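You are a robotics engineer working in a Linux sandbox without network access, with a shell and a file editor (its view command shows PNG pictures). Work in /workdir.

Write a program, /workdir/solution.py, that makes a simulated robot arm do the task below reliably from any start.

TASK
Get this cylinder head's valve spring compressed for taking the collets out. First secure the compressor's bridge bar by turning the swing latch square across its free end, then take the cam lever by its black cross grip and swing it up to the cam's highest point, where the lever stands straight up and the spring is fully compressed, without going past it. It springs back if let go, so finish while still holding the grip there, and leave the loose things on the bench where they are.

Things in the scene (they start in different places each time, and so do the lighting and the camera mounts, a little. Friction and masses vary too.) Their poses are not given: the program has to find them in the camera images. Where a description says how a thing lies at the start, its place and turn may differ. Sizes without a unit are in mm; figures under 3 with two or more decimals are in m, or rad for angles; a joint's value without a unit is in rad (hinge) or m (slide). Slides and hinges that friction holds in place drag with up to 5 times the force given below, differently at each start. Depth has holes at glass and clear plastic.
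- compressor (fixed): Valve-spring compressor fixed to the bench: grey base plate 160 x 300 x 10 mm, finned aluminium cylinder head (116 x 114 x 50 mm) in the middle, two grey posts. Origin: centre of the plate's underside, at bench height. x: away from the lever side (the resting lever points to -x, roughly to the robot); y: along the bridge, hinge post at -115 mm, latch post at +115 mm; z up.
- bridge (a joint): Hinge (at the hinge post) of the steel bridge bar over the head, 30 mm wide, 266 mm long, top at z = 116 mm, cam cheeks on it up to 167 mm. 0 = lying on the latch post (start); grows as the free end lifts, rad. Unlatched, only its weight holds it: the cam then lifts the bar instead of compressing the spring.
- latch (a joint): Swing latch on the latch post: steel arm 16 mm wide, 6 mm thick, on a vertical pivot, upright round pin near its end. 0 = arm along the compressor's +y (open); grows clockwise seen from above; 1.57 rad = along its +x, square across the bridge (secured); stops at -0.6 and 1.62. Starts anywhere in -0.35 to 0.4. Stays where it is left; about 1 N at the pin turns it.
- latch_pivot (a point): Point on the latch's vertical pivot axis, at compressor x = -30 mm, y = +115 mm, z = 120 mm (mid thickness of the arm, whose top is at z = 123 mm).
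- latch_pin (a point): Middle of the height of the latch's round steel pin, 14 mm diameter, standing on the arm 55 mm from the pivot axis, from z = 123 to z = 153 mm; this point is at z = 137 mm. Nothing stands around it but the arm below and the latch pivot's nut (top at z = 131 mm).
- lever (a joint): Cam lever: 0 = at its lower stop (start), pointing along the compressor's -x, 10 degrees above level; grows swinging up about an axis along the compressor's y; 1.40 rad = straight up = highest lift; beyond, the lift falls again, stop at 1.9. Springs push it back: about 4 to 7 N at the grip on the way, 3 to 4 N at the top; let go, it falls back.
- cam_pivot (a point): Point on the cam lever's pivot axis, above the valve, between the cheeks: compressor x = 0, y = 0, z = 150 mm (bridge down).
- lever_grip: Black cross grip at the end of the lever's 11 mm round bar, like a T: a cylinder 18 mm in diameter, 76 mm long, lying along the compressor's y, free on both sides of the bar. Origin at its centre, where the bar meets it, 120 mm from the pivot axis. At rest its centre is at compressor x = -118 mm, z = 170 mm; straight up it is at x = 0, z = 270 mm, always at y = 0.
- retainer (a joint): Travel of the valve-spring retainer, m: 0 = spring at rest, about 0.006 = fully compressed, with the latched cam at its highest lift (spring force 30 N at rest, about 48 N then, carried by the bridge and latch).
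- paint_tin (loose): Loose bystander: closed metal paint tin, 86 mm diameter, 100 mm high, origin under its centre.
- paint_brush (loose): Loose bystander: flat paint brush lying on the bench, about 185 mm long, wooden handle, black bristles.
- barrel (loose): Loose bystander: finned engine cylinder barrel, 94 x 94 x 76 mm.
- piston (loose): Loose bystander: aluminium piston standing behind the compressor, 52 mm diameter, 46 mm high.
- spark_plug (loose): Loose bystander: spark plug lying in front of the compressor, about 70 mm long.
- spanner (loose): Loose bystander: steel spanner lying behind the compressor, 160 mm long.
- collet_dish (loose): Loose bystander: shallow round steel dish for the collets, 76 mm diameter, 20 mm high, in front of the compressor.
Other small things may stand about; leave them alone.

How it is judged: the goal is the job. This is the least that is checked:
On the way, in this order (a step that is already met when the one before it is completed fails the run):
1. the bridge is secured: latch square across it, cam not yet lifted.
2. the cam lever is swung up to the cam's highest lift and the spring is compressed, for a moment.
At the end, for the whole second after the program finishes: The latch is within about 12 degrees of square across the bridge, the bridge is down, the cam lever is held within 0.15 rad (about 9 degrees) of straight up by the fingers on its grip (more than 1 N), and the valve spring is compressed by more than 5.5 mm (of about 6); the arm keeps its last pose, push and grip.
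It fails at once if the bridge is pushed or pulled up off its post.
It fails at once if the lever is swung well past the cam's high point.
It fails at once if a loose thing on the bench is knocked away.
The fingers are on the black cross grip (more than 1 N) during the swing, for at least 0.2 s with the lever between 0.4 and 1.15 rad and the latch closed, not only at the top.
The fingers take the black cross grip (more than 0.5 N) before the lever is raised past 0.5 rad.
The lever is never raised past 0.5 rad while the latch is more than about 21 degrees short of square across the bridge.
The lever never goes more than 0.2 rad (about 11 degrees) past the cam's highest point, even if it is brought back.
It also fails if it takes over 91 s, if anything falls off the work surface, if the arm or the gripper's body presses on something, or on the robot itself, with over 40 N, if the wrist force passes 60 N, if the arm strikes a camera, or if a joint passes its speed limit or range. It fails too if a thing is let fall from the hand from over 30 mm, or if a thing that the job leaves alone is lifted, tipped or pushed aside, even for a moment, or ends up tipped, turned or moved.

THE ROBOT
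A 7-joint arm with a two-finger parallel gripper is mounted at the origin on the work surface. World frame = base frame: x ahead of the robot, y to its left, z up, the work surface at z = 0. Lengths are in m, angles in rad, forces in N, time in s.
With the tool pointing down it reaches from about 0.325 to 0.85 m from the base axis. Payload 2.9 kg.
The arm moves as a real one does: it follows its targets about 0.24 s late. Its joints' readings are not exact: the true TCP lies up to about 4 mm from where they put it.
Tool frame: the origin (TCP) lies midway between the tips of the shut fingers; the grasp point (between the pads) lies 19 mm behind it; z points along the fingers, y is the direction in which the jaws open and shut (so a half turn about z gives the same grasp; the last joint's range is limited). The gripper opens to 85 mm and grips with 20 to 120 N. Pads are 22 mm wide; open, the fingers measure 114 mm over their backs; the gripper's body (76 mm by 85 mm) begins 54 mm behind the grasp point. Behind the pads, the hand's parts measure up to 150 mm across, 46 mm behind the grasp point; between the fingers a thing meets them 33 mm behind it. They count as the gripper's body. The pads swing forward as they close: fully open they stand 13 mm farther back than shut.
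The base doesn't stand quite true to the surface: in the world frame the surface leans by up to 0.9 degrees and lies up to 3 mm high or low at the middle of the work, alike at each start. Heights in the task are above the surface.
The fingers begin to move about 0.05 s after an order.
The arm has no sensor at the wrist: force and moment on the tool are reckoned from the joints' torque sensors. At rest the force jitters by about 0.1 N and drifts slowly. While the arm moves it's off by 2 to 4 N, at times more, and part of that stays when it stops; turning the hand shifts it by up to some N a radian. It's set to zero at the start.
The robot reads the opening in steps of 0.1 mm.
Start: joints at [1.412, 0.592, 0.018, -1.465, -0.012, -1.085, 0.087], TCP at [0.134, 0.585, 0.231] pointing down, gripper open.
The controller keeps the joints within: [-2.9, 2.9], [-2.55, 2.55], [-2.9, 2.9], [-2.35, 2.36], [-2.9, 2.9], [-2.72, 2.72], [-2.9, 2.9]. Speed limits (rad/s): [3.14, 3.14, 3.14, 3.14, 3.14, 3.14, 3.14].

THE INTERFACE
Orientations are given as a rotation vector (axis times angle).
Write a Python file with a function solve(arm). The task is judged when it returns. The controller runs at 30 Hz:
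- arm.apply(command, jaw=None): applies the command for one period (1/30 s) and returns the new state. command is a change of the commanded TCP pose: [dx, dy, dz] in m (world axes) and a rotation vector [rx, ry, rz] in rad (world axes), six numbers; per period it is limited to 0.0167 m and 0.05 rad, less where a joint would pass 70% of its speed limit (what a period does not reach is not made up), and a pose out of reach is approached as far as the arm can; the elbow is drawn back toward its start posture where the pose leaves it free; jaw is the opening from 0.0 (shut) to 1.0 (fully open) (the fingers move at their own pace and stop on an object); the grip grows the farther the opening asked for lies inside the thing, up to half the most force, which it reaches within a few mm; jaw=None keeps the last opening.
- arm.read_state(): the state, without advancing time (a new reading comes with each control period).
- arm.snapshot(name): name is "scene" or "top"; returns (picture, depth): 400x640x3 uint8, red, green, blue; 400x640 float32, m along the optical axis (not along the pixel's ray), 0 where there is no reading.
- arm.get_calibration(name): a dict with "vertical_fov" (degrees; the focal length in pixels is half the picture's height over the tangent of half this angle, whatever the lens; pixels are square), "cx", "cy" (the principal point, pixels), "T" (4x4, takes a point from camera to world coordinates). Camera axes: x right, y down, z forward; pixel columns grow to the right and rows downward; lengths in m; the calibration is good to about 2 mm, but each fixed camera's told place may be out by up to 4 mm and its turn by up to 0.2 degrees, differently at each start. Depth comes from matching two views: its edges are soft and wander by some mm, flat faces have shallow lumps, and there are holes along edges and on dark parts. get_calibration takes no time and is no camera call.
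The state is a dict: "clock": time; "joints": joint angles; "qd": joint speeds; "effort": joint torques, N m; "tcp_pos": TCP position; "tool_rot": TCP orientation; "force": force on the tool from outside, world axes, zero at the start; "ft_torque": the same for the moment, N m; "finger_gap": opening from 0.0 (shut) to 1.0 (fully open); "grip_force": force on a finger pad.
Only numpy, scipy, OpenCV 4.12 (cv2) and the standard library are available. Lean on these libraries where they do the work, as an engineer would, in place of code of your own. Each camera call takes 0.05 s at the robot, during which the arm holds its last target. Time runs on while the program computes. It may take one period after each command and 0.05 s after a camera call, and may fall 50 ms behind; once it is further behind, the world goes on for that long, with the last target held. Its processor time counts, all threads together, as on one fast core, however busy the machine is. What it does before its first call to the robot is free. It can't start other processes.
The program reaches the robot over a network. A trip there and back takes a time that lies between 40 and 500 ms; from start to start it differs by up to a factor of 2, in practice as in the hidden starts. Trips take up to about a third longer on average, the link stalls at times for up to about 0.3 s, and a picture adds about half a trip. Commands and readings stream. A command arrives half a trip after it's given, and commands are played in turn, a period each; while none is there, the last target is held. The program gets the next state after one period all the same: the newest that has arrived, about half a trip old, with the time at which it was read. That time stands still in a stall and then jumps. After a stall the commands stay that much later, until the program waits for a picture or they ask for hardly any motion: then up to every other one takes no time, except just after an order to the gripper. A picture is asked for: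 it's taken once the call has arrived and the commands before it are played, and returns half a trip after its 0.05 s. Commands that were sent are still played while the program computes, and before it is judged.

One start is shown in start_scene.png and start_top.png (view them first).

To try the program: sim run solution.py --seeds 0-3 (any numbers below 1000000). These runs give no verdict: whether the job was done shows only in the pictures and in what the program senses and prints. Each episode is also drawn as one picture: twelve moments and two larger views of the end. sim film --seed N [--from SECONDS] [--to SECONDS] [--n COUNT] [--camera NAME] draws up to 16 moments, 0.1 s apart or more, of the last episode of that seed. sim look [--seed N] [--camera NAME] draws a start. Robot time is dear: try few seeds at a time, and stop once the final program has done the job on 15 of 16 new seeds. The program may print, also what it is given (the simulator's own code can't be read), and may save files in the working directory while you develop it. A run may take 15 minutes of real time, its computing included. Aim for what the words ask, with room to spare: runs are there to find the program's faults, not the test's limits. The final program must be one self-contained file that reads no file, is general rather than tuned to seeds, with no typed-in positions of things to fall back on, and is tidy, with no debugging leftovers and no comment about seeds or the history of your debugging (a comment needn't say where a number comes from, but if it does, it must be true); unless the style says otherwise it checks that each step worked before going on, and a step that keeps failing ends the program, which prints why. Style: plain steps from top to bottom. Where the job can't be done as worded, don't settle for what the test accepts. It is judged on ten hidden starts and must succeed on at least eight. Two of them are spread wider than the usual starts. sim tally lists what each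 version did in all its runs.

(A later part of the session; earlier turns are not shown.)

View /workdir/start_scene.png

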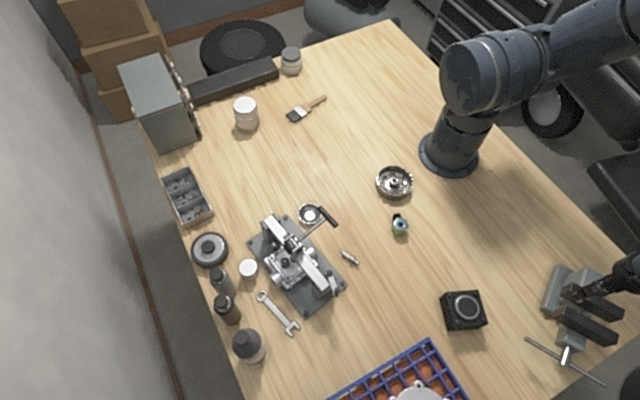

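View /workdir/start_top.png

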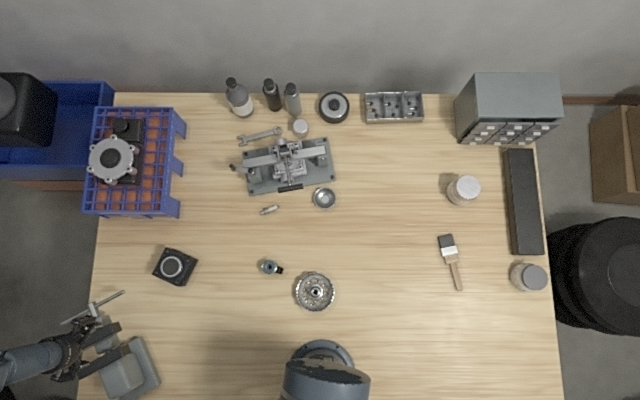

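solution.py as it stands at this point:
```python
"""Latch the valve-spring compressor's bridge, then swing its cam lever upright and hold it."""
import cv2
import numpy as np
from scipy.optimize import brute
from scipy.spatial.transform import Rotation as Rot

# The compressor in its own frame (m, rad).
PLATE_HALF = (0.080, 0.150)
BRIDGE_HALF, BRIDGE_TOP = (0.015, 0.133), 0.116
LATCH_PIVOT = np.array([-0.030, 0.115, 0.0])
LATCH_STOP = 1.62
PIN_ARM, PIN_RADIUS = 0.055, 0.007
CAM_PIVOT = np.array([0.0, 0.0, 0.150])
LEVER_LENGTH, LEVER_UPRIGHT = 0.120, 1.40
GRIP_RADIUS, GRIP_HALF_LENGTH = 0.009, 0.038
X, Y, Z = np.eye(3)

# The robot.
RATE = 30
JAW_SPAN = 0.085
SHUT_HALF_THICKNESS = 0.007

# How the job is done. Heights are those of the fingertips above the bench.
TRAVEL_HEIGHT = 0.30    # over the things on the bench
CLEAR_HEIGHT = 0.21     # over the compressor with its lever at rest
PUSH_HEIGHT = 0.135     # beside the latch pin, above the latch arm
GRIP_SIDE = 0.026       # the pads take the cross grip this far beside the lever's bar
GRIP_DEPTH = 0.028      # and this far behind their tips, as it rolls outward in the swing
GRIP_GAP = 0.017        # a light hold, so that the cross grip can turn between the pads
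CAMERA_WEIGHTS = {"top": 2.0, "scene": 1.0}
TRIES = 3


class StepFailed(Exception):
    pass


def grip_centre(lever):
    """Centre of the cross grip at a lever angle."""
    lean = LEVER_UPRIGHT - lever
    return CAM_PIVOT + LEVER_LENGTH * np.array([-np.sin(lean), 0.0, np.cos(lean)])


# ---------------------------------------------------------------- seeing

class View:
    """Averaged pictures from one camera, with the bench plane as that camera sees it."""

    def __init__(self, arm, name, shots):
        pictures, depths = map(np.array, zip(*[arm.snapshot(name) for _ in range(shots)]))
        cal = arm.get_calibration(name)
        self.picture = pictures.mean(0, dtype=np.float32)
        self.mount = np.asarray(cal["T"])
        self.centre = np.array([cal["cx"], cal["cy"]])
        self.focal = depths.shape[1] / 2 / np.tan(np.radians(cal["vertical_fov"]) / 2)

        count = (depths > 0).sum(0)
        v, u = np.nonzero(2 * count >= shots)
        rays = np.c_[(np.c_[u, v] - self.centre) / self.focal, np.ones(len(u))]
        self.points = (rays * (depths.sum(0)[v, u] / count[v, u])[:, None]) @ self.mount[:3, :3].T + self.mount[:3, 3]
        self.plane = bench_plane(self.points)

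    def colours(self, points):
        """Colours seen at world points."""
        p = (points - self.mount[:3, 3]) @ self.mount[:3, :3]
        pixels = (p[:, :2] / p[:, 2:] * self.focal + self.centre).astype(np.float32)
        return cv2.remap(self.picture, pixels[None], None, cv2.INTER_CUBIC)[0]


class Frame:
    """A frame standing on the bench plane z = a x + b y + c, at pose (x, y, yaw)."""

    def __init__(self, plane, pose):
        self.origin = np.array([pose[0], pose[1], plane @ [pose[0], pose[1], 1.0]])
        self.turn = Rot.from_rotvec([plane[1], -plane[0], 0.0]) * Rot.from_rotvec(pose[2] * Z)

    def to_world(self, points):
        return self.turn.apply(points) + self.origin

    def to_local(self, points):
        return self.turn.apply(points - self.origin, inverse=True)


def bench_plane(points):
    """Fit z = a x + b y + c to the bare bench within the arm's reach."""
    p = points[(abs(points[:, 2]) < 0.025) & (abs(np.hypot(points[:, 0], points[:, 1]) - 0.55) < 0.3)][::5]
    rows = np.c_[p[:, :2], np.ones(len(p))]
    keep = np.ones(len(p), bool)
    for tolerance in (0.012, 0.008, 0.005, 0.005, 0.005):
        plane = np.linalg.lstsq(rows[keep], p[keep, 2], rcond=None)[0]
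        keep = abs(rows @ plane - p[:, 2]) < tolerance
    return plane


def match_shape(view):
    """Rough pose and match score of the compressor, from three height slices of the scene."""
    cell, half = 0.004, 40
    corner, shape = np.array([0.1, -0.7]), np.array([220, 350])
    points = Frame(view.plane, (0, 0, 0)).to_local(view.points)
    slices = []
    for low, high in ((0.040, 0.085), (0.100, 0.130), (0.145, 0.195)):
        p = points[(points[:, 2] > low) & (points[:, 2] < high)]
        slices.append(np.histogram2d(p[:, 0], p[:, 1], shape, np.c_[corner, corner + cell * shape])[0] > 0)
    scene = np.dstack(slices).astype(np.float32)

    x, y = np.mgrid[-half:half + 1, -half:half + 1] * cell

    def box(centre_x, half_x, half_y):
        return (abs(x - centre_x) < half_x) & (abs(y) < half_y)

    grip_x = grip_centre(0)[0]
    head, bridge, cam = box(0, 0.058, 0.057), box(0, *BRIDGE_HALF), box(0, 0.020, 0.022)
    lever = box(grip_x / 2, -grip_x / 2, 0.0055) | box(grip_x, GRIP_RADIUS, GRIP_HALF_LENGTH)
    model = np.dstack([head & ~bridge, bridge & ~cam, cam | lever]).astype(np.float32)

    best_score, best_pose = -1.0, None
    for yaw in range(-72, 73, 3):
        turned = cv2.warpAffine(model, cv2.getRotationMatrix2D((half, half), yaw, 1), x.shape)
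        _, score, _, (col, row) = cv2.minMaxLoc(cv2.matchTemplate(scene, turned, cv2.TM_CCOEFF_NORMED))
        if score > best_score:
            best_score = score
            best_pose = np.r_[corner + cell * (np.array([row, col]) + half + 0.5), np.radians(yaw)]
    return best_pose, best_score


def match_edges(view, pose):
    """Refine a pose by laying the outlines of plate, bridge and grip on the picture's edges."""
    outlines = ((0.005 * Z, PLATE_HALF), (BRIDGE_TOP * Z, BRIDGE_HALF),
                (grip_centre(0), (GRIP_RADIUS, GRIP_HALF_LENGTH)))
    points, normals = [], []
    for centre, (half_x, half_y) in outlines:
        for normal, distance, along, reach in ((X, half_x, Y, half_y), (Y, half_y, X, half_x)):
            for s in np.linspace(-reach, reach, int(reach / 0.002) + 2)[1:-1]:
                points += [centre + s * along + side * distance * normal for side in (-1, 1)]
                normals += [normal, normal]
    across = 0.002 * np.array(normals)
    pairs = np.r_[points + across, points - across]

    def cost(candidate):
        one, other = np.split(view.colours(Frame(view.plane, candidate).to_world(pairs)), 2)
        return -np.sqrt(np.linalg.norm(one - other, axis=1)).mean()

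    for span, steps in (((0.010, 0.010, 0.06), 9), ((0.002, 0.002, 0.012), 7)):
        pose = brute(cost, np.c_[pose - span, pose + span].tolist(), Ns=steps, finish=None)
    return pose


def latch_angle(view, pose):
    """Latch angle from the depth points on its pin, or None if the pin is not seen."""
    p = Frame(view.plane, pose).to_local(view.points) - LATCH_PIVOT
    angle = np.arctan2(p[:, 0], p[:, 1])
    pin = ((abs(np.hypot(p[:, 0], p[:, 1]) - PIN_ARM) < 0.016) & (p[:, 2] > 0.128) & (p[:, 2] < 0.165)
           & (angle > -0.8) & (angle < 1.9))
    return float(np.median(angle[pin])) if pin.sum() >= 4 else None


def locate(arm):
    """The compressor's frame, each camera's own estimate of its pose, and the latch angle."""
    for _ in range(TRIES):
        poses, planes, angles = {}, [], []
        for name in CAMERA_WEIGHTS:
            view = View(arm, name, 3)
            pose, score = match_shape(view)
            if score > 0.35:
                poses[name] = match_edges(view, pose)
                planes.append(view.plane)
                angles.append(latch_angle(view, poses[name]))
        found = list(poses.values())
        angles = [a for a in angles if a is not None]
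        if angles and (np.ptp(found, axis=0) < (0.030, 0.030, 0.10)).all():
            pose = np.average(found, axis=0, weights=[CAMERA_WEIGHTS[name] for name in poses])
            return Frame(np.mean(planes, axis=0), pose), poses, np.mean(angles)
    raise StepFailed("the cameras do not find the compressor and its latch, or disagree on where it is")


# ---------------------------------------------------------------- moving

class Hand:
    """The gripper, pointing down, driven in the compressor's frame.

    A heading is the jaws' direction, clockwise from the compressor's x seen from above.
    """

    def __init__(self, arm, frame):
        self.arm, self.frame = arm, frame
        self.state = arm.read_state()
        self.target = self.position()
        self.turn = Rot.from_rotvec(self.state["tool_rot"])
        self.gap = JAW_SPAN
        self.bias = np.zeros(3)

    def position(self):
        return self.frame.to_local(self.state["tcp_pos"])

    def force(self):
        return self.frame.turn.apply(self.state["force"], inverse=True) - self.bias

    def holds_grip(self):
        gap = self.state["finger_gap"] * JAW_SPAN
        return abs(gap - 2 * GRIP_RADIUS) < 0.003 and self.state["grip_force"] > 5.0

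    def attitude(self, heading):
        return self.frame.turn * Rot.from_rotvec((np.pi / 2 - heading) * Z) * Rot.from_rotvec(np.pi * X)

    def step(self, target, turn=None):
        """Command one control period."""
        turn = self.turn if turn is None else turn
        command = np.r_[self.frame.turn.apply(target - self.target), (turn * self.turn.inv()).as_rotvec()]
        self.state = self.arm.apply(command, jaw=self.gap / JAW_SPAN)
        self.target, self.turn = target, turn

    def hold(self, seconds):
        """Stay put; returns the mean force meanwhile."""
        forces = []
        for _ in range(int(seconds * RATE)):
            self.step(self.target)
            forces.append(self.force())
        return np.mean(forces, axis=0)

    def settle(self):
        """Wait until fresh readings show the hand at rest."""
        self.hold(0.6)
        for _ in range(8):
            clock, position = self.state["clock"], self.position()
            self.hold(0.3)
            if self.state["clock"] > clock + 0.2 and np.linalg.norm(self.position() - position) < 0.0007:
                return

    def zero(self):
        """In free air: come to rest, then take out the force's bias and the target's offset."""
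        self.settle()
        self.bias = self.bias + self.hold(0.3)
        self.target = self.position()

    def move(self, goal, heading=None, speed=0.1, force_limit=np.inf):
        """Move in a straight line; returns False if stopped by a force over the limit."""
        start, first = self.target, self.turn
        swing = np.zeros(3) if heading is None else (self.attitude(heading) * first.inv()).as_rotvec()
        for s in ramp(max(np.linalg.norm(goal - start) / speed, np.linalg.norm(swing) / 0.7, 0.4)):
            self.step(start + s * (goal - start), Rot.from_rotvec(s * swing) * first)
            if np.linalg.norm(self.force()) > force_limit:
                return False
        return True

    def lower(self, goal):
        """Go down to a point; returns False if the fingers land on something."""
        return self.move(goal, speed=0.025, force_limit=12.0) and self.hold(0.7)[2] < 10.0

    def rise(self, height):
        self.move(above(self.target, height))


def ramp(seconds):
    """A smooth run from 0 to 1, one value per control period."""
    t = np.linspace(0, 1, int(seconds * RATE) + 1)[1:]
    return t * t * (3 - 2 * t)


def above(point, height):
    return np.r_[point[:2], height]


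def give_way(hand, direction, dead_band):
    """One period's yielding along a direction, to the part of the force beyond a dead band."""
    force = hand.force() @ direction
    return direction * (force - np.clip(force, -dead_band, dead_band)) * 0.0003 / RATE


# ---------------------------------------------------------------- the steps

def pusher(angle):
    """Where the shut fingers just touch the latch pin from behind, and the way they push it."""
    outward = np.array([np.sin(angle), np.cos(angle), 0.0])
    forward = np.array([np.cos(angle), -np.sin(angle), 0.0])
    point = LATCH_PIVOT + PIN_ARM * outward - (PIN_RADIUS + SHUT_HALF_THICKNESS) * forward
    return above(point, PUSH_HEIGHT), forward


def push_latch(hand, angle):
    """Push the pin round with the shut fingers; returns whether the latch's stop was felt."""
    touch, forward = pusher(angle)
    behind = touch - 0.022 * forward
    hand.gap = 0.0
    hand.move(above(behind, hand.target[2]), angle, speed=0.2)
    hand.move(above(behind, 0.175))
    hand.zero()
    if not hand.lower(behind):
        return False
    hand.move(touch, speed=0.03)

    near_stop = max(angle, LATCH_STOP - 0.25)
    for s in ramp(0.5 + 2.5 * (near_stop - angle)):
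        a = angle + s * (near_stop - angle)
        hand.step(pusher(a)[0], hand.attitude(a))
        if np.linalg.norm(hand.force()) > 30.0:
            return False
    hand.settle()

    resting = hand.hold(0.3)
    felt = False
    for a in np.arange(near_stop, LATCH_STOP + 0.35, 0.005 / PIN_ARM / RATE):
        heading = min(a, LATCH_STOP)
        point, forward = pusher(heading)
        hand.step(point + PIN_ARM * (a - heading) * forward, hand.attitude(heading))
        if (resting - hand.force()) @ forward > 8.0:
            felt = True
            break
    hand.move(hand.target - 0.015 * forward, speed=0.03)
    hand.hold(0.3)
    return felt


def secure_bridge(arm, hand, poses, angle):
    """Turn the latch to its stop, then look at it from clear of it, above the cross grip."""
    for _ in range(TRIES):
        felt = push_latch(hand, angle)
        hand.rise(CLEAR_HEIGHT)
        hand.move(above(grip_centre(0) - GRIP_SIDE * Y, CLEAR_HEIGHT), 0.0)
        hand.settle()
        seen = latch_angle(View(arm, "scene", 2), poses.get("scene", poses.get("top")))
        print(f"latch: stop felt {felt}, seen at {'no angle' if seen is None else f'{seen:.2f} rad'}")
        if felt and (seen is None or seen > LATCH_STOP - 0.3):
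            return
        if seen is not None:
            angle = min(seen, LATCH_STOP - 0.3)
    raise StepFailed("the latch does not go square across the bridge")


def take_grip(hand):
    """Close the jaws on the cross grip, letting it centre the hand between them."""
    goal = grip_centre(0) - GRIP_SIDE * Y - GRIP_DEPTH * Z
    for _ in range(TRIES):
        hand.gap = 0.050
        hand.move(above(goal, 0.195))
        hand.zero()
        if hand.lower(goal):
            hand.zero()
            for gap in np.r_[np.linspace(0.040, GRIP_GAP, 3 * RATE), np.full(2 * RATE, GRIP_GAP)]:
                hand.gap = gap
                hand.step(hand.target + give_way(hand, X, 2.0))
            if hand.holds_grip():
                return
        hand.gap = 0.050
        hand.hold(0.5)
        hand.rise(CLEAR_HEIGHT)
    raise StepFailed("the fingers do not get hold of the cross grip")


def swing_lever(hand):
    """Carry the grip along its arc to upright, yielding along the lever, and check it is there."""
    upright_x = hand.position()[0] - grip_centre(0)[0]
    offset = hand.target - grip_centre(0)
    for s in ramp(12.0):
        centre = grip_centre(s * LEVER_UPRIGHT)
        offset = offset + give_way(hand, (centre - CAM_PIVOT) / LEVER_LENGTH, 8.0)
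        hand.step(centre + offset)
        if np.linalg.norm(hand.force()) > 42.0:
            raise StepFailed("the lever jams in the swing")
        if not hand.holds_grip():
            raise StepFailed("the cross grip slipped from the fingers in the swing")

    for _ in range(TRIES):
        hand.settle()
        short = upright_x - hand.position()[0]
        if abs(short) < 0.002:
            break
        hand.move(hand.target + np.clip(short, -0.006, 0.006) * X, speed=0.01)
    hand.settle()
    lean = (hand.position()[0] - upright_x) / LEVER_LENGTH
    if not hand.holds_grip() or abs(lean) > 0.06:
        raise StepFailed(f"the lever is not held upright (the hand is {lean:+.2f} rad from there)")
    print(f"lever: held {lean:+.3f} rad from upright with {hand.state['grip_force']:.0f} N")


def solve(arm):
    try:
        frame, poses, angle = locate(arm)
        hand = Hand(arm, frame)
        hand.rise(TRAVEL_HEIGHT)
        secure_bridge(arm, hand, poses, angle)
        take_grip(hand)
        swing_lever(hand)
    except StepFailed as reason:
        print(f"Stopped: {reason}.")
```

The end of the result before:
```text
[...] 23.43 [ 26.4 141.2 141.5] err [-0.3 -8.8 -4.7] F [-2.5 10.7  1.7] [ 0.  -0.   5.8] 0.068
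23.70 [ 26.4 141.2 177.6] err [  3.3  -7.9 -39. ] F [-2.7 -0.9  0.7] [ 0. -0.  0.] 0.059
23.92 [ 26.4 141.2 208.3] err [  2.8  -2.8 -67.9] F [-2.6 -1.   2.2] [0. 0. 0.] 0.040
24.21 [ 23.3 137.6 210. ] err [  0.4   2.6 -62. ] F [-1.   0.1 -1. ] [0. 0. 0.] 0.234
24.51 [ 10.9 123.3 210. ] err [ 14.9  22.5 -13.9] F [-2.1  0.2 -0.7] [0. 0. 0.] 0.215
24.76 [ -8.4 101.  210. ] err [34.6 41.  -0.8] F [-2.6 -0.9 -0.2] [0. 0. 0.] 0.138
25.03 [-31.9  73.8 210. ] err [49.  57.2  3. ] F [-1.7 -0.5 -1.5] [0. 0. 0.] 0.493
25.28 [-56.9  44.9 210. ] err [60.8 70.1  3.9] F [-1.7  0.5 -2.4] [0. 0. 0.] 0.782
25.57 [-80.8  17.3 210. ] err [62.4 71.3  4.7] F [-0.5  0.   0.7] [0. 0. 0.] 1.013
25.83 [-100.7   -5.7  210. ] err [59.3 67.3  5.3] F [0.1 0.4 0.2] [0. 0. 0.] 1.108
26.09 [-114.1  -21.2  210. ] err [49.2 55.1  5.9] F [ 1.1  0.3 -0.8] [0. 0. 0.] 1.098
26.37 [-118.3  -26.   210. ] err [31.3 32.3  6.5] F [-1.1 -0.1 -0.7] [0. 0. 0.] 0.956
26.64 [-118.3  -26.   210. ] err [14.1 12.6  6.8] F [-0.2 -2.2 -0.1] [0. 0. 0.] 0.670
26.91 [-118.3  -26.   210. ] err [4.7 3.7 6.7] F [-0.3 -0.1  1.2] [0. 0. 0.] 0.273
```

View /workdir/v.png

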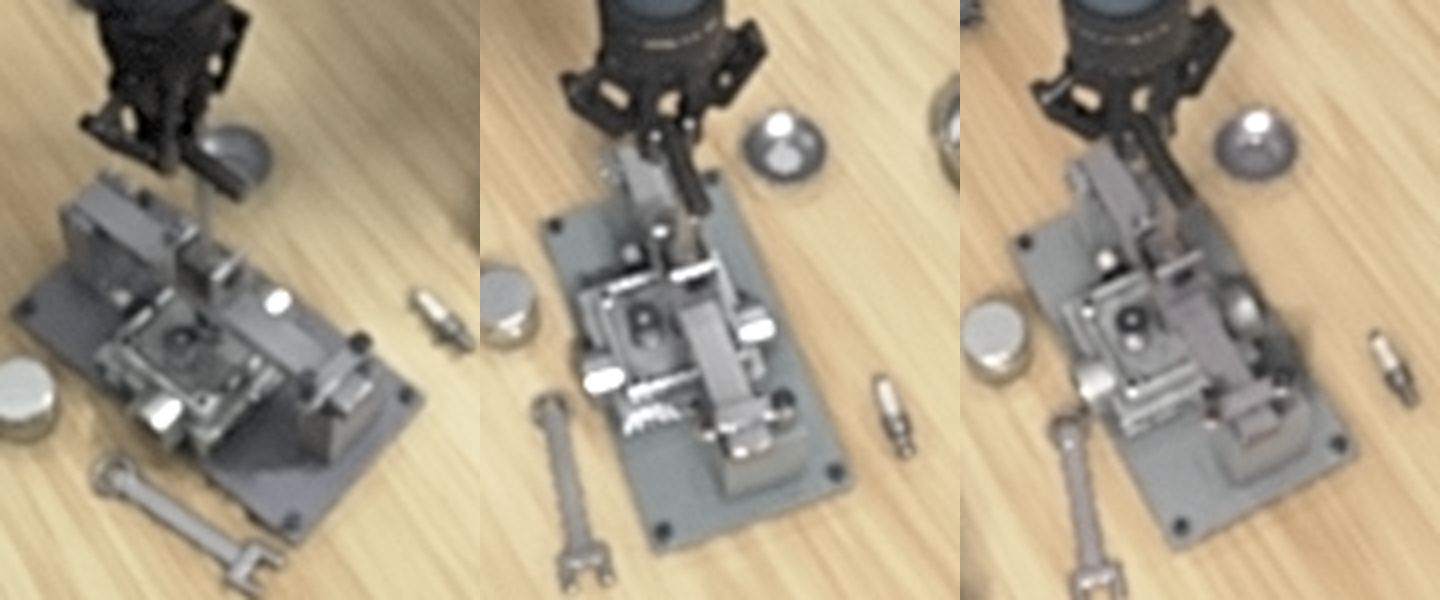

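```bash
cd /workdir; python3 - <<'E'
s=open('solution.py').read()
def r(a,b):
    global s
    assert s.count(a)==1,a
    s=s.replace(a,b)
r('SHUT_HALF_THICKNESS = 0.007','SHUT_HALF_THICKNESS = 0.011')
r('@ forward > 8.0','@ forward > 12.0')
r('0.005 / PIN_ARM / RATE','0.004 / PIN_ARM / RATE')
r('near_stop = max(angle, LATCH_STOP - 0.25)','near_stop = max(angle, LATCH_STOP - 0.2)')
r('seen > LATCH_STOP - 0.3)','seen > LATCH_STOP - 0.2)')
r('GRIP_DEPTH = 0.028 ','GRIP_DEPTH = 0.029 ')
r('''yielding along the lever, and check it is there."""''','''yielding to forces off that arc, and check it is there."""''')
r('''        centre = grip_centre(s * LEVER_UPRIGHT)
        offset = offset + give_way(hand, (centre - CAM_PIVOT) / LEVER_LENGTH, 8.0)
        hand.step(centre + offset)
''','''        lever = s * LEVER_UPRIGHT
        centre = grip_centre(lever)
        offset = offset + give_way(hand, (centre - CAM_PIVOT) / LEVER_LENGTH, 8.0) + give_way(hand, Y, 6.0)
        # The grip rolls down one pad until the lever is steep enough for it to slide; the hand rises to match.
        rolled = GRIP_RADIUS * min(lever, 0.9)
        hand.step(centre + offset + rolled * Z)
''')
open('solution.py','w').write(s)
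E
cat solution.py log.py > dev.py; sim run dev.py --seeds 4-7
```

```text
seed 4: ran (59.84 s, 0.92 s of it while the program computed)
  peaks (forces smoothed over 0.04 s; joint_speed as a share of its limit): {'wrist_N': 22.78, 'joint_speed': 0.36}
  printed:
    {'top': array([ 0.58716667, -0.0755    , -0.30279939]), 'scene': array([ 0.58266667, -0.07766667, -0.28379939])} 0.12267526619225456
    push_latch t=25.6 tgt [ 26.3 139.1 135. ] err [-2.4 -7.6 -2.6] F [ 2.6 21.   1.2] gap -0.0 grip 8.1 rot [ 0.002  0.    -0.004] [ 0.11  0.8   0.03 -1.38 -0.02 -0.97  0.5 ]
    latch: stop felt True, seen at 1.71 rad
    take_grip t=43.6 tgt [-117.5  -26.7  140.6] err [1.7 0.5 1. ] F [ 4.  -3.8  1.4] gap 17.4 grip 19.8 rot [ 0.005 -0.004  0.   ] [ 0.03  0.55 -0.12 -1.88  0.11 -0.72 -1.42]
    lever: held -0.003 rad from upright with 18 N
    swing_lever t=57.4 tgt [  2.  -29.3 250.8] err [0.1 2.  2.5] F [-10.2   5.8  11. ] gap 17.3 grip 18.1 rot [ 0.009 -0.002 -0.001] [-0.11  0.56  0.01 -1.45  0.01 -1.13 -1.38]
    seen grip 40 [-0.0003  0.025   0.2734] latch 1.6802695353388295
    stop at [ 23.7 131.3 132.5] Fmax 22.7 min grip 17.8
    /workdir/data/l7406.pkl
seed 5: ran (59.04 s, 1.0 s of it while the program computed)
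  peaks (forces smoothed over 0.04 s; joint_speed as a share of its limit): {'wrist_N': 20.03, 'joint_speed': 0.37}
  printed:
    {'top': array([ 0.541     , -0.03466667, -0.15307963]), 'scene': array([ 0.54516667, -0.03166667, -0.16107963])} -0.2879418458176801
    push_latch t=24.5 tgt [ 26.3 140.9 135. ] err [-0.2 -7.9  0.8] F [-0.5 10.6  2. ] gap -0.0 grip 5.9 rot [ 0.002 -0.008 -0.004] [ 0.26  0.71 -0.04 -1.54  0.04 -0.89  0.41]
    latch: stop felt True, seen at 1.65 rad
    take_grip t=42.8 tgt [-118.8  -26.1  141.3] err [-0.1  0.1  0.1] F [-0.2  1.3  2.8] gap 17.4 grip 18.2 rot [ 0.006 -0.002 -0.001] [ 0.13  0.49 -0.17 -1.99  0.14 -0.68 -1.54]
    lever: held +0.008 rad from upright with 16 N
    swing_lever t=56.6 tgt [-1.000e-01 -2.730e+01  2.525e+02] err [ 0.3 -0.4  2.2] F [-8.4 -1.2  9.2] gap 17.3 grip 16.1 rot [ 0.006 -0.004 -0.002] [-0.    0.49 -0.05 -1.58  0.03 -1.08 -1.47]
    seen grip 37 [0.0011 0.0229 0.2712] latch 1.6556549466539883
    stop at [ 26.  132.8 135.9] Fmax 20.4 min grip 15.8
    /workdir/data/l7404.pkl
seed 6: ran (61.24 s, 0.95 s of it while the program computed)
  peaks (forces smoothed over 0.04 s; joint_speed as a share of its limit): {'wrist_N': 28.37, 'joint_speed': 0.34}
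  printed:
    {'top': array([ 0.64566667,  0.04583333, -0.29515927]), 'scene': array([ 0.65216667,  0.04983333, -0.29179939])} 0.4604076046730849
    push_latch t=24.6 tgt [ 26.3 139.6 135. ] err [-0.7 -7.2  0.2] F [ 3.8  9.5 -3.2] gap -0.0 grip 7.0 rot [ 0.004 -0.012  0.001] [ 0.22  0.9   0.14 -1.11 -0.11 -1.13  0.7 ]
    latch: stop felt True, seen at 1.62 rad
    take_grip t=42.6 tgt [-118.6  -27.2  140.6] err [1.4 0.8 0.9] F [ 2.2 -3.5  0.4] gap 17.4 grip 18.8 rot [ 0.005 -0.004 -0.   ] [ 0.23  0.61 -0.06 -1.73  0.06 -0.8  -1.14]
    lever: held +0.013 rad from upright with 18 N
    swing_lever t=59.0 tgt [ -3.8 -28.8 249.6] err [6.4 1.  2.9] F [-2.7  8.2 23.6] gap 17.3 grip 18.4 rot [ 0.006 -0.004  0.001] [ 0.05  0.64  0.08 -1.29 -0.04 -1.21 -1.15]
    seen grip 56 [0.0028 0.0235 0.2743] latch 1.6329829081310172
    stop at [ 25.5 132.3 135.3] Fmax 30.0 min grip 16.8
    /workdir/data/l7403.pkl
seed 7: ran (56.74 s, 0.98 s of it while the program computed)
  peaks (forces smoothed over 0.04 s; joint_speed as a share of its limit): {'wrist_N': 22.57, 'joint_speed': 0.35}
  printed:
    {'top': array([ 0.52483333,  0.15916667, -0.02635988]), 'scene': array([ 0.51916667,  0.16633333, -0.03435988])} -0.14304268093676265
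    push_latch t=23.0 tgt [ 26.4 142.7 135. ] err [-0.8 -8.5 -0.1] F [-2.8  5.2  2.2] gap -0.0 grip 3.7 rot [ 0.002 -0.009 -0.003] [ 0.57  0.75 -0.01 -1.46  0.01 -0.93  0.63]
    latch: stop felt True, seen at 1.61 rad
    take_grip t=40.4 tgt [-119.1  -26.2  141.3] err [0.5 0.2 0.2] F [-3.6  3.4  1.3] gap 17.4 grip 19.1 rot [ 0.006 -0.001 -0.001] [ 0.55  0.49 -0.16 -1.99  0.14 -0.67 -1.25]
    lever: held +0.021 rad from upright with 17 N
    swing_lever t=54.2 tgt [  0.9 -26.9 250.6] err [1.2 0.2 2.7] F [-8.7  3.2  9.7] gap 17.3 grip 17.4 rot [ 0.007 -0.004  0.001] [ 0.36  0.48 -0.05 -1.59  0.04 -1.07 -1.24]
    seen grip 53 [0.0029 0.0237 0.2743] latch 1.597789972252888
    stop at [ 25.5 133.8 135.1] Fmax 22.5 min grip 16.8
    /workdir/data/l7405.pkl
seed 4 drawn, picture: /workdir/pics/film_12_4.png
seed 5 drawn, picture: /workdir/pics/film_12_5.png
seed 6 drawn, picture: /workdir/pics/film_12_6.png
seed 7 drawn, picture: /workdir/pics/film_12_7.png
4 run
```

```bash
cd /workdir; cat solution.py > dev.py; cat >> dev.py <<'E'

_loc=locate
def locate(arm):
    f,p,a=_loc(arm); f.origin=f.origin+f.turn.apply([0.005,0.004,0.003]); return f,p,1.15
E
cat log.py >> dev.py; sim run dev.py --seeds 8; sed -n 1,45p solution.py; awk 'length>120' solution.py
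```

View /workdir/pics/film_12_6.png

```text
seed 8: ran (84.53 s, 0.87 s of it while the program computed)
  peaks (forces smoothed over 0.04 s; joint_speed as a share of its limit): {'wrist_N': 26.69, 'joint_speed': 0.35}
  printed:
    {'top': array([0.61233333, 0.17216667, 0.00335988]), 'scene': array([ 0.618     ,  0.1765    , -0.00764012])} 1.15
    push_latch t=25.5 tgt [ 25.6 126.1 135. ] err [ -0.2 -12.5   0.2] F [-0.2  2.1 -0.4] gap 0.0 grip 0.0 rot [-0.001 -0.008 -0.004] [ 0.42  0.86  0.13 -1.19 -0.11 -1.09  0.61]
    latch: stop felt False, seen at 0.35 rad
    push_latch t=48.0 tgt [ 26.3 140.9 135. ] err [-0.4 -9.3 -1. ] F [ 3.5 20.6 -0.8] gap -0.0 grip 5.7 rot [-0.    -0.003 -0.004] [ 0.45  0.88  0.12 -1.15 -0.09 -1.12  0.62]
    latch: stop felt True, seen at 1.62 rad
    take_grip t=65.9 tgt [-126.6  -26.9  140.6] err [4.1 0.8 0.8] F [-3.2 -1.8  2.1] gap 17.4 grip 18.1 rot [ 0.004  0.003 -0.001] [ 0.43  0.59 -0.07 -1.75  0.07 -0.8  -1.25]
    lever: held +0.015 rad from upright with 18 N
    swing_lever t=82.3 tgt [ -8.1 -27.9 247.9] err [5.7 0.3 3.2] F [-4.8  7.6 19.6] gap 17.3 grip 18.1 rot [ 0.006 -0.002 -0.002] [ 0.26  0.63  0.07 -1.32 -0.03 -1.2  -1.23]
    seen grip 63 [0.0028 0.0207 0.2751] latch 1.6198117074058895
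    stop at [ 25.8 131.4 134.1] Fmax 26.0 min grip 16.2
    /workdir/data/l12060.pkl
seed 8 drawn, picture: /workdir/pics/film_13_8.png
1 run
"""Latch the valve-spring compressor's bridge, then swing its cam lever upright and hold it."""
import cv2
import numpy as np
from scipy.optimize import brute
from scipy.spatial.transform import Rotation as Rot

# The compressor in its own frame (m, rad).
PLATE_HALF = (0.080, 0.150)
BRIDGE_HALF, BRIDGE_TOP = (0.015, 0.133), 0.116
LATCH_PIVOT = np.array([-0.030, 0.115, 0.0])
LATCH_STOP = 1.62
PIN_ARM, PIN_RADIUS = 0.055, 0.007
CAM_PIVOT = np.array([0.0, 0.0, 0.150])
LEVER_LENGTH, LEVER_UPRIGHT = 0.120, 1.40
GRIP_RADIUS, GRIP_HALF_LENGTH = 0.009, 0.038
X, Y, Z = np.eye(3)

# The robot.
RATE = 30
JAW_SPAN = 0.085
SHUT_HALF_THICKNESS = 0.011

# How the job is done. Heights are those of the fingertips above the bench.
TRAVEL_HEIGHT = 0.30    # over the things on the bench
CLEAR_HEIGHT = 0.21     # over the compressor with its lever at rest
PUSH_HEIGHT = 0.135     # beside the latch pin, above the latch arm
GRIP_SIDE = 0.026       # the pads take the cross grip this far beside the lever's bar
GRIP_DEPTH = 0.029      # and this far behind their tips, as it rolls outward in the swing
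GRIP_GAP = 0.017        # a light hold, so that the cross grip can turn between the pads
CAMERA_WEIGHTS = {"top": 2.0, "scene": 1.0}
TRIES = 3


class StepFailed(Exception):
    pass


def grip_centre(lever):
    """Centre of the cross grip at a lever angle."""
    lean = LEVER_UPRIGHT - lever
    return CAM_PIVOT + LEVER_LENGTH * np.array([-np.sin(lean), 0.0, np.cos(lean)])


# ---------------------------------------------------------------- seeing
```

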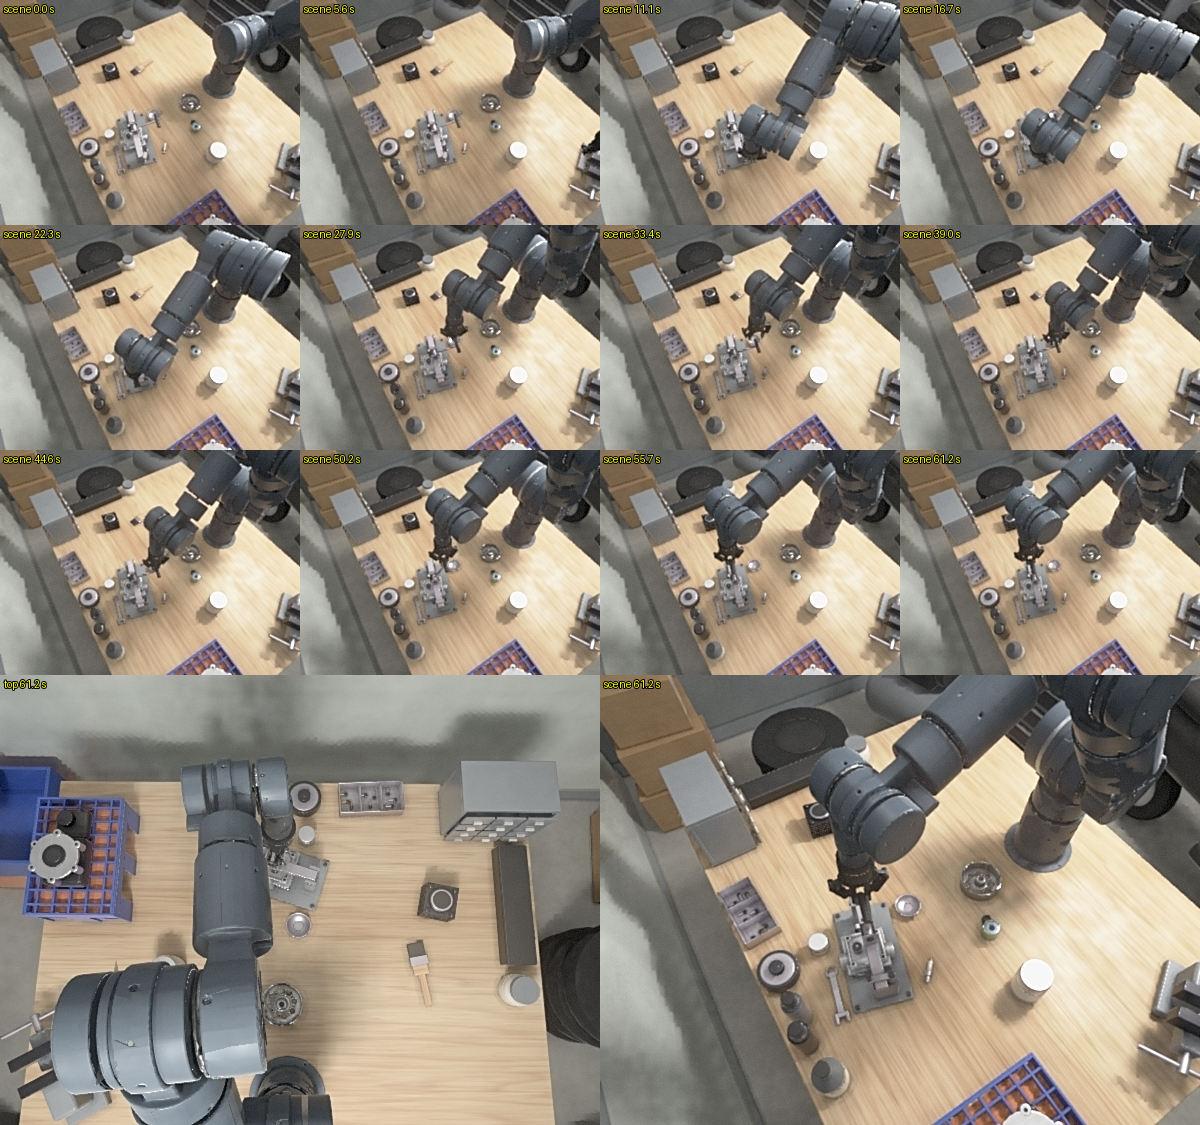

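```bash
cd /workdir; sim run solution.py --seeds 100-107 | grep -v printed: | sed 's/(forces smoothed.*limit)//'
```

```text
seed 100: ran (57.88 s, 0.94 s of it while the program computed)
  peaks : {'wrist_N': 25.0, 'joint_speed': 0.33}
    latch: stop felt True, seen at 1.59 rad
    lever: held +0.013 rad from upright with 17 N
seed 101: ran (63.27 s, 0.95 s of it while the program computed)
  peaks : {'wrist_N': 31.93, 'joint_speed': 0.37}
    latch: stop felt True, seen at 1.67 rad
    lever: held +0.007 rad from upright with 18 N
seed 102: ran (58.7 s, 0.91 s of it while the program computed)
  peaks : {'wrist_N': 24.81, 'joint_speed': 0.36}
    latch: stop felt True, seen at 1.66 rad
    lever: held -0.006 rad from upright with 19 N
seed 103: ran (58.65 s, 0.87 s of it while the program computed)
  peaks : {'wrist_N': 32.22, 'joint_speed': 0.39}
    latch: stop felt True, seen at 1.55 rad
    lever: held +0.008 rad from upright with 19 N
seed 104: ran (60.7 s, 0.92 s of it while the program computed)
  peaks : {'wrist_N': 23.53, 'joint_speed': 0.34}
    latch: stop felt True, seen at 1.65 rad
    lever: held -0.005 rad from upright with 20 N
seed 105: ran (63.03 s, 0.9 s of it while the program computed)
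  peaks : {'wrist_N': 26.86, 'joint_speed': 0.33}
    latch: stop felt True, seen at 1.59 rad
    lever: held +0.014 rad from upright with 18 N
seed 106: ran (58.43 s, 0.9 s of it while the program computed)
  peaks : {'wrist_N': 29.22, 'joint_speed': 0.39}
    latch: stop felt True, seen at 1.69 rad
    lever: held +0.015 rad from upright with 19 N
seed 107: ran (58.14 s, 0.85 s of it while the program computed)
  peaks : {'wrist_N': 20.23, 'joint_speed': 0.38}
    latch: stop felt True, seen at 1.61 rad
    lever: held +0.008 rad from upright with 16 N
seed 100 drawn, picture: /workdir/pics/film_21_100.png
seed 101 drawn, picture: /workdir/pics/film_21_101.png
seed 102 drawn, picture: /workdir/pics/film_21_102.png
seed 103 drawn, picture: /workdir/pics/film_21_103.png
seed 104 drawn, picture: /workdir/pics/film_21_104.png
seed 105 drawn, picture: /workdir/pics/film_21_105.png
seed 106 drawn, picture: /workdir/pics/film_21_106.png
seed 107 drawn, picture: /workdir/pics/film_21_107.png
8 run
```

```bash
cd /workdir; sim run solution.py --seeds 108-115 | grep -v 'printed:\|drawn' | sed 's/(forces smoothed.*limit)//'
python3 - <<'E'
import cv2,glob,numpy as np
for name,rg in(('a',range(100,108)),('b',range(108,116))):
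    t=[]
    for s in rg:
        im=cv2.imread(glob.glob(f'pics/film_*_{s}.png')[0])
        a=cv2.resize(im[:225,:300],(600,450),interpolation=cv2.INTER_CUBIC)[60:,60:480];b=im[675:,600:][60:,60:480]
        x=np.hstack([a,b]);cv2.putText(x,str(s),(5,25),0,.8,(0,255,255),2);t.append(x)
    cv2.imwrite(f'm{name}.png',np.vstack([np.hstack(t[i:i+2]) for i in range(0,8,2)]))
E
```

View /workdir/ma.png

View /workdir/mb.png

```text
seed 108: ran (59.55 s, 0.92 s of it while the program computed)
  peaks : {'wrist_N': 23.63, 'joint_speed': 0.34}
    latch: stop felt True, seen at 1.62 rad
    lever: held +0.010 rad from upright with 18 N
seed 109: ran (60.59 s, 0.99 s of it while the program computed)
  peaks : {'wrist_N': 25.15, 'joint_speed': 0.34}
    latch: stop felt True, seen at 1.65 rad
    lever: held +0.010 rad from upright with 18 N
seed 110: ran (55.47 s, 0.87 s of it while the program computed)
  peaks : {'wrist_N': 29.07, 'joint_speed': 0.36}
    latch: stop felt True, seen at 1.66 rad
    lever: held +0.010 rad from upright with 19 N
seed 111: ran (55.91 s, 0.9 s of it while the program computed)
  peaks : {'wrist_N': 23.8, 'joint_speed': 0.41}
    latch: stop felt True, seen at 1.65 rad
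    lever: held +0.006 rad from upright with 17 N
seed 112: ran (58.51 s, 0.95 s of it while the program computed)
  peaks : {'wrist_N': 33.34, 'joint_speed': 0.36}
    latch: stop felt True, seen at 1.60 rad
    lever: held +0.019 rad from upright with 18 N
seed 113: ran (57.18 s, 0.86 s of it while the program computed)
  peaks : {'wrist_N': 21.53, 'joint_speed': 0.38}
    latch: stop felt True, seen at 1.67 rad
    lever: held -0.005 rad from upright with 18 N
seed 114: ran (61.6 s, 0.92 s of it while the program computed)
  peaks : {'wrist_N': 25.53, 'joint_speed': 0.37}
    latch: stop felt True, seen at 1.63 rad
    lever: held +0.013 rad from upright with 18 N
seed 115: ran (57.08 s, 0.87 s of it while the program computed)
  peaks : {'wrist_N': 20.16, 'joint_speed': 0.4}
    latch: stop felt True, seen at 1.58 rad
    lever: held +0.017 rad from upright with 18 N
8 run
```

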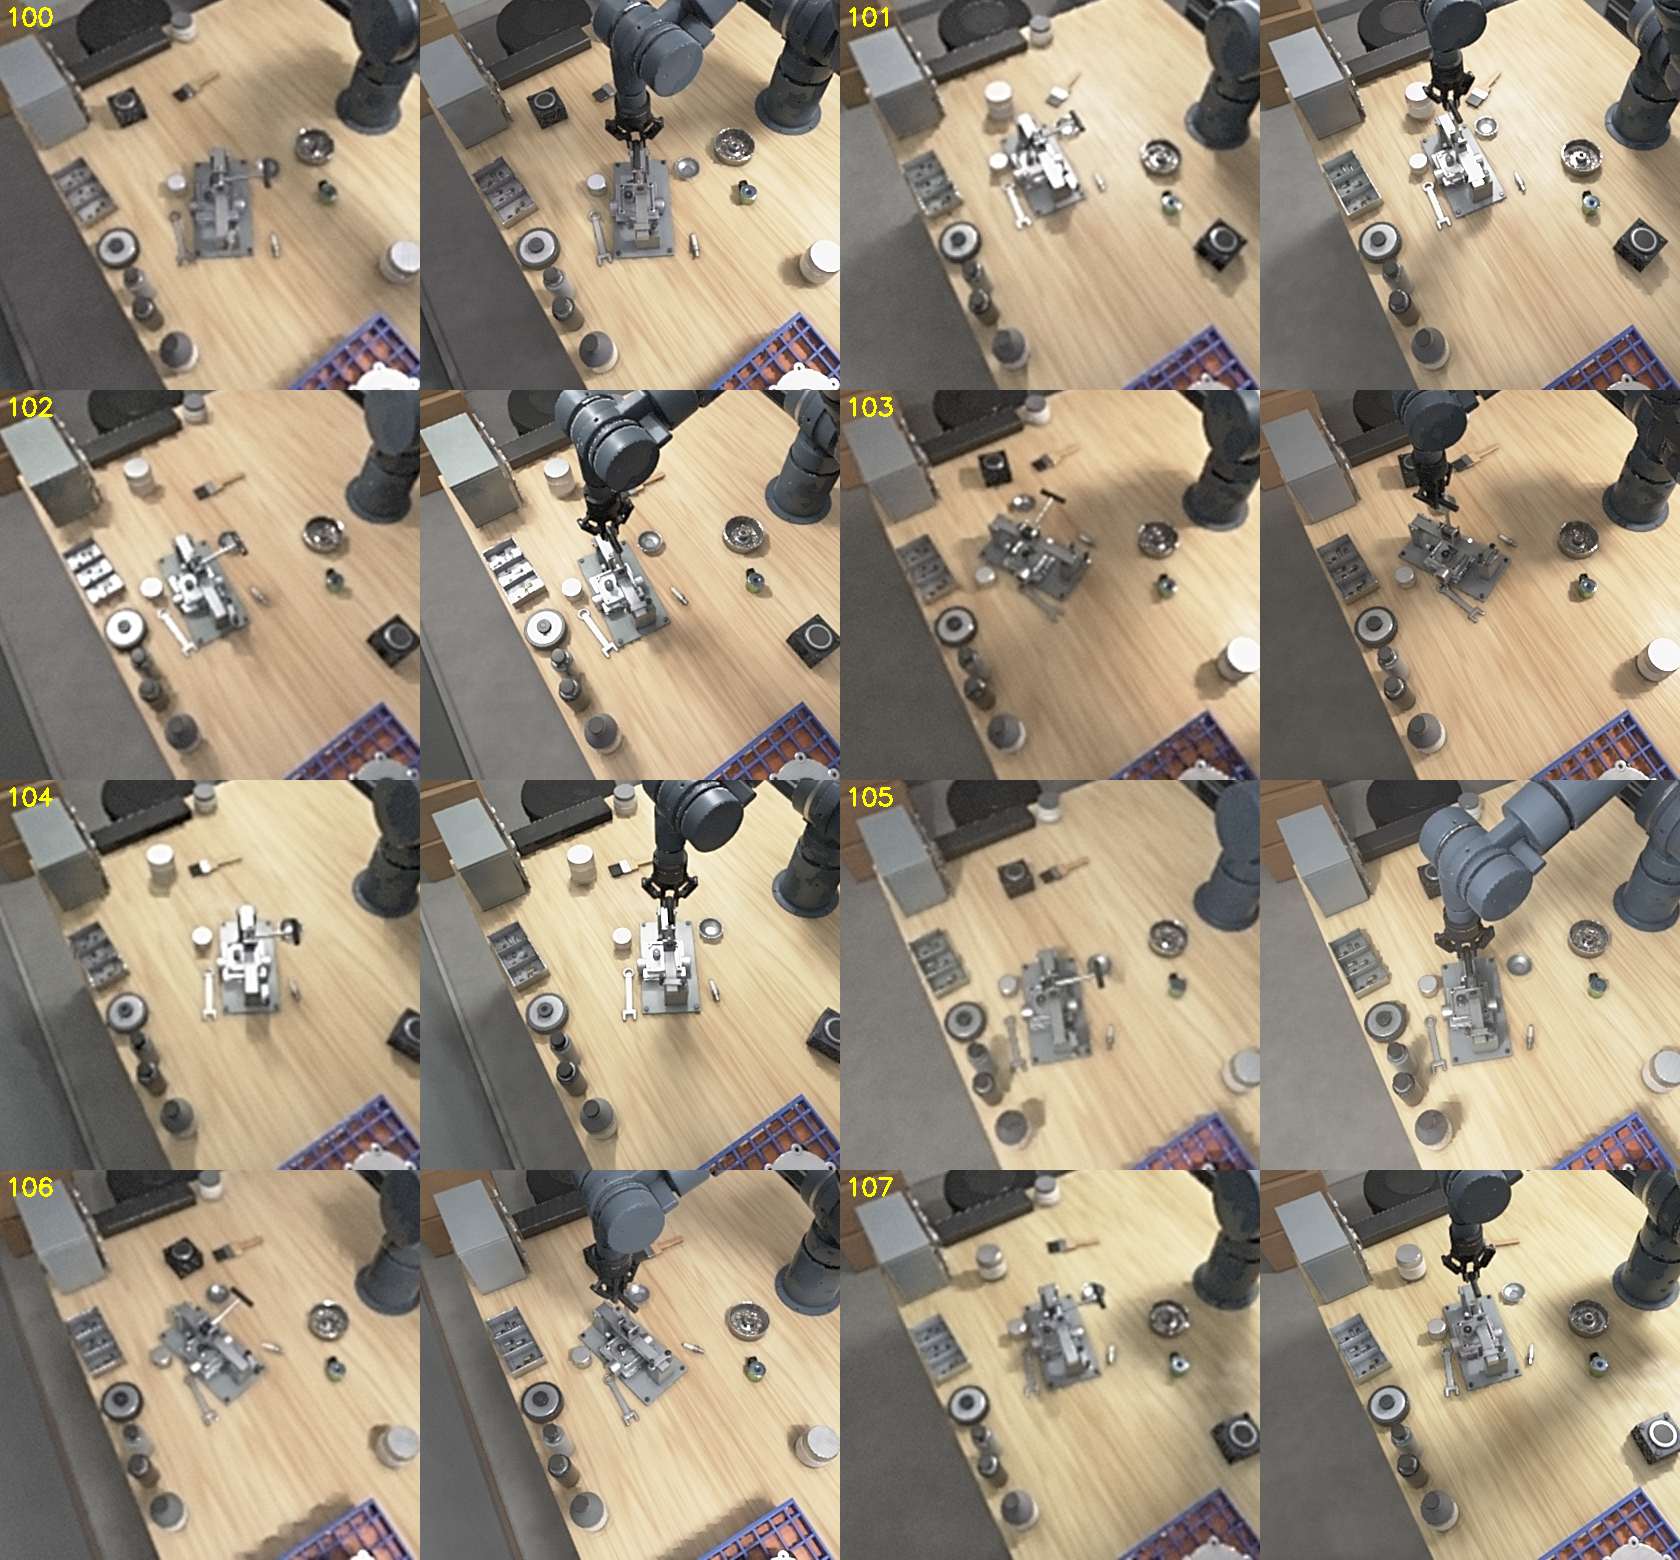

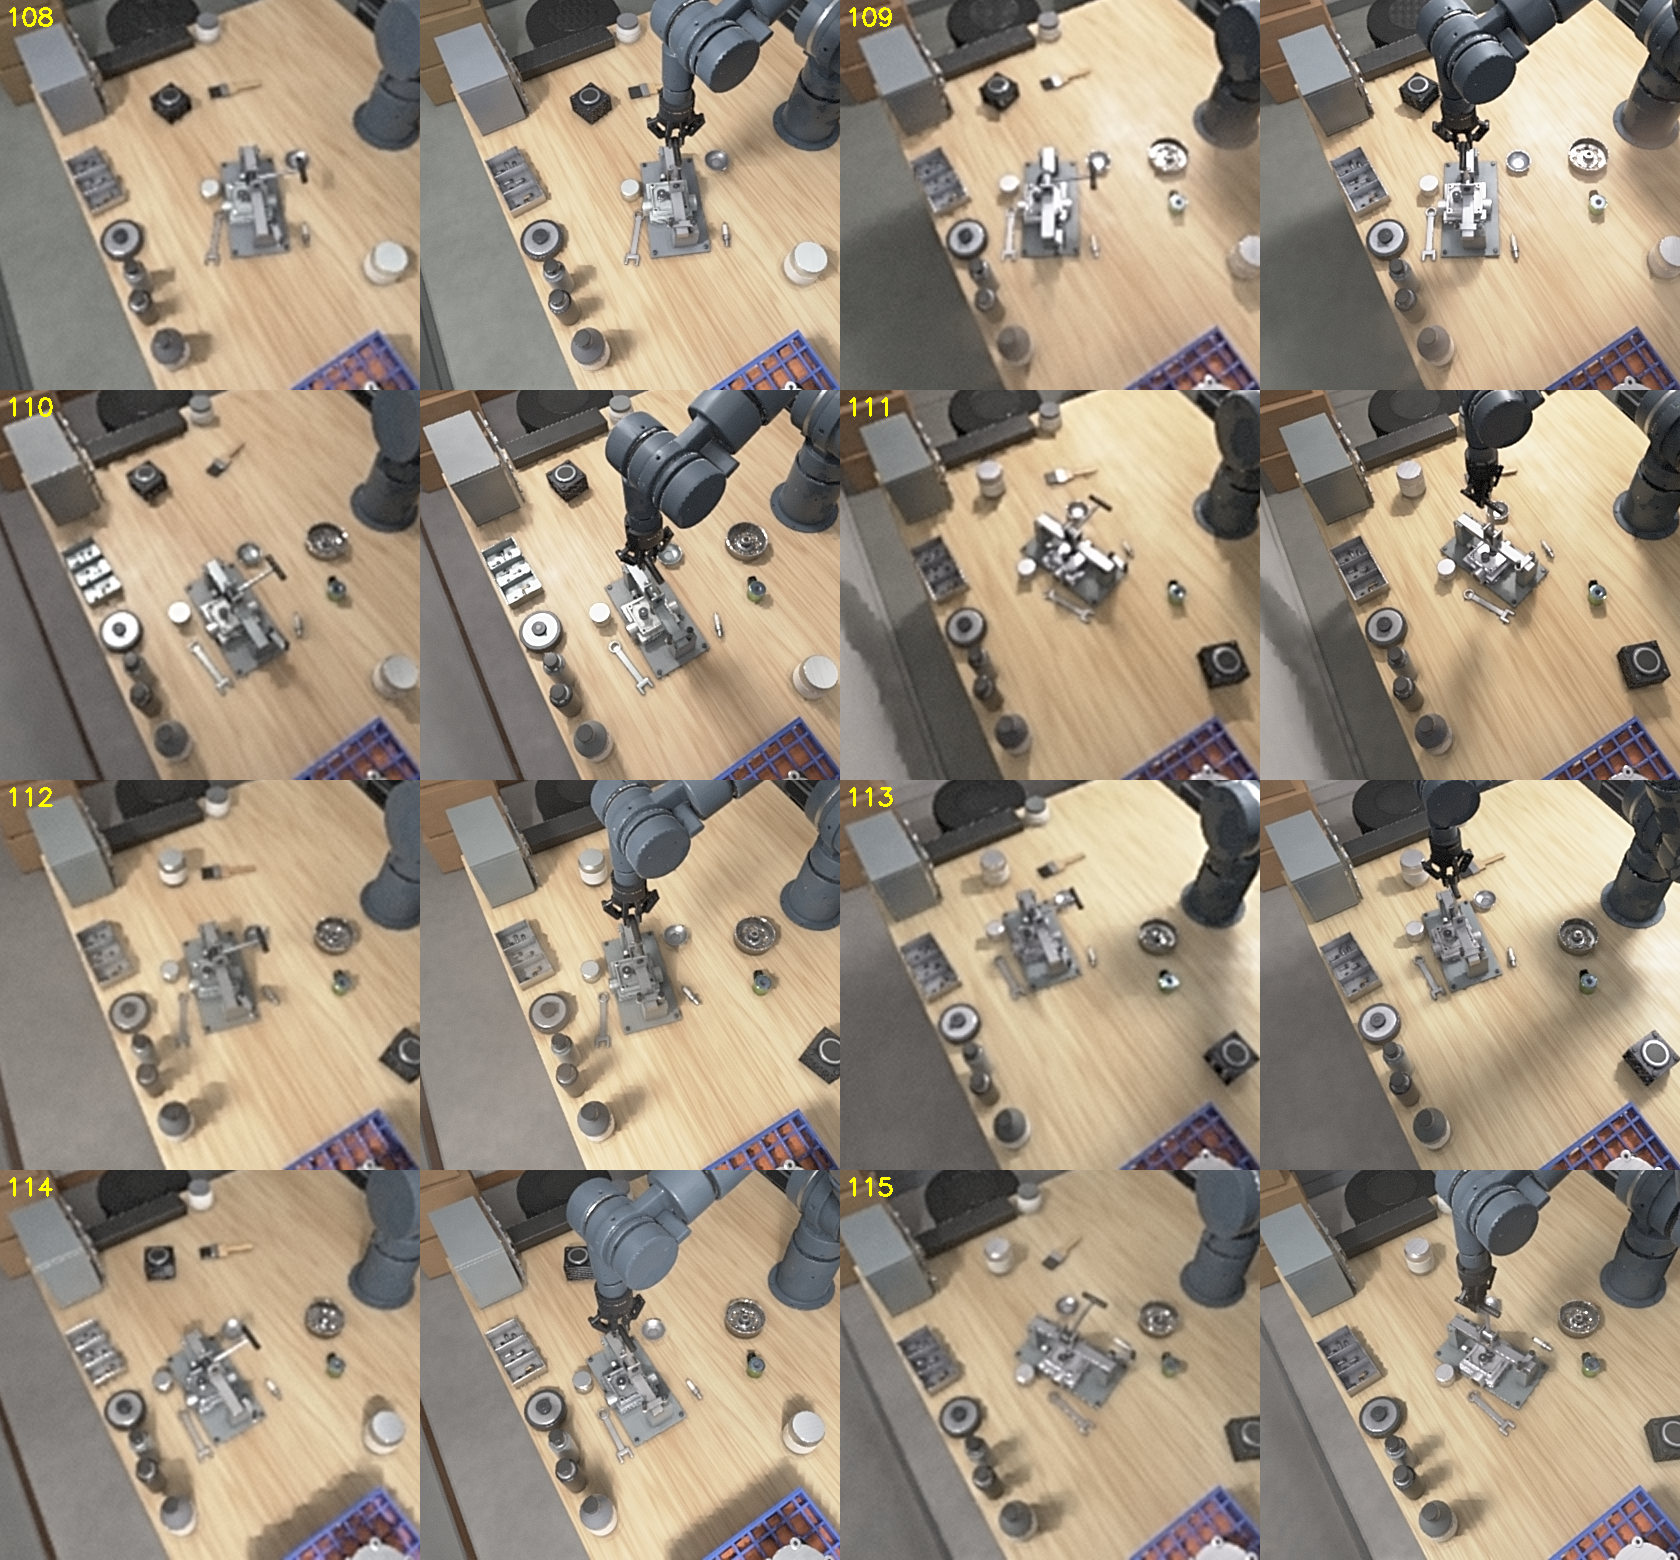

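```bash
cd /workdir; rm -rf v*.py v*.png z.py pl.py perc.py see.py act.py log.py dev.py grab.py m?.png data __pycache__; sim tally | tail -20; ls
```

```text
version 1, grab.py: 4 runs, on seeds 0-3; peak wrist force 0 N, highest fall 0 mm, largest shift of a thing to be left alone 0 mm
version 2, dev.py: 1 runs, on seeds 0; peak wrist force 24 N, highest fall 0 mm, largest shift of a thing to be left alone 0 mm
version 3, dev.py: 3 runs, on seeds 1-3; peak wrist force 34 N, highest fall 0 mm, largest shift of a thing to be left alone 0 mm
version 4, dev.py: 4 runs, on seeds 4-7; peak wrist force 28 N, highest fall 0 mm, largest shift of a thing to be left alone 0 mm
version 5, dev.py: 1 runs, on seeds 8; peak wrist force 27 N, highest fall 0 mm, largest shift of a thing to be left alone 0 mm
version 6, solution.py as it stands: 16 runs, on seeds 100-115; peak wrist force 33 N, highest fall 0 mm, largest shift of a thing to be left alone 0 mm
pics
solution.py
start_scene.png
start_top.png
```

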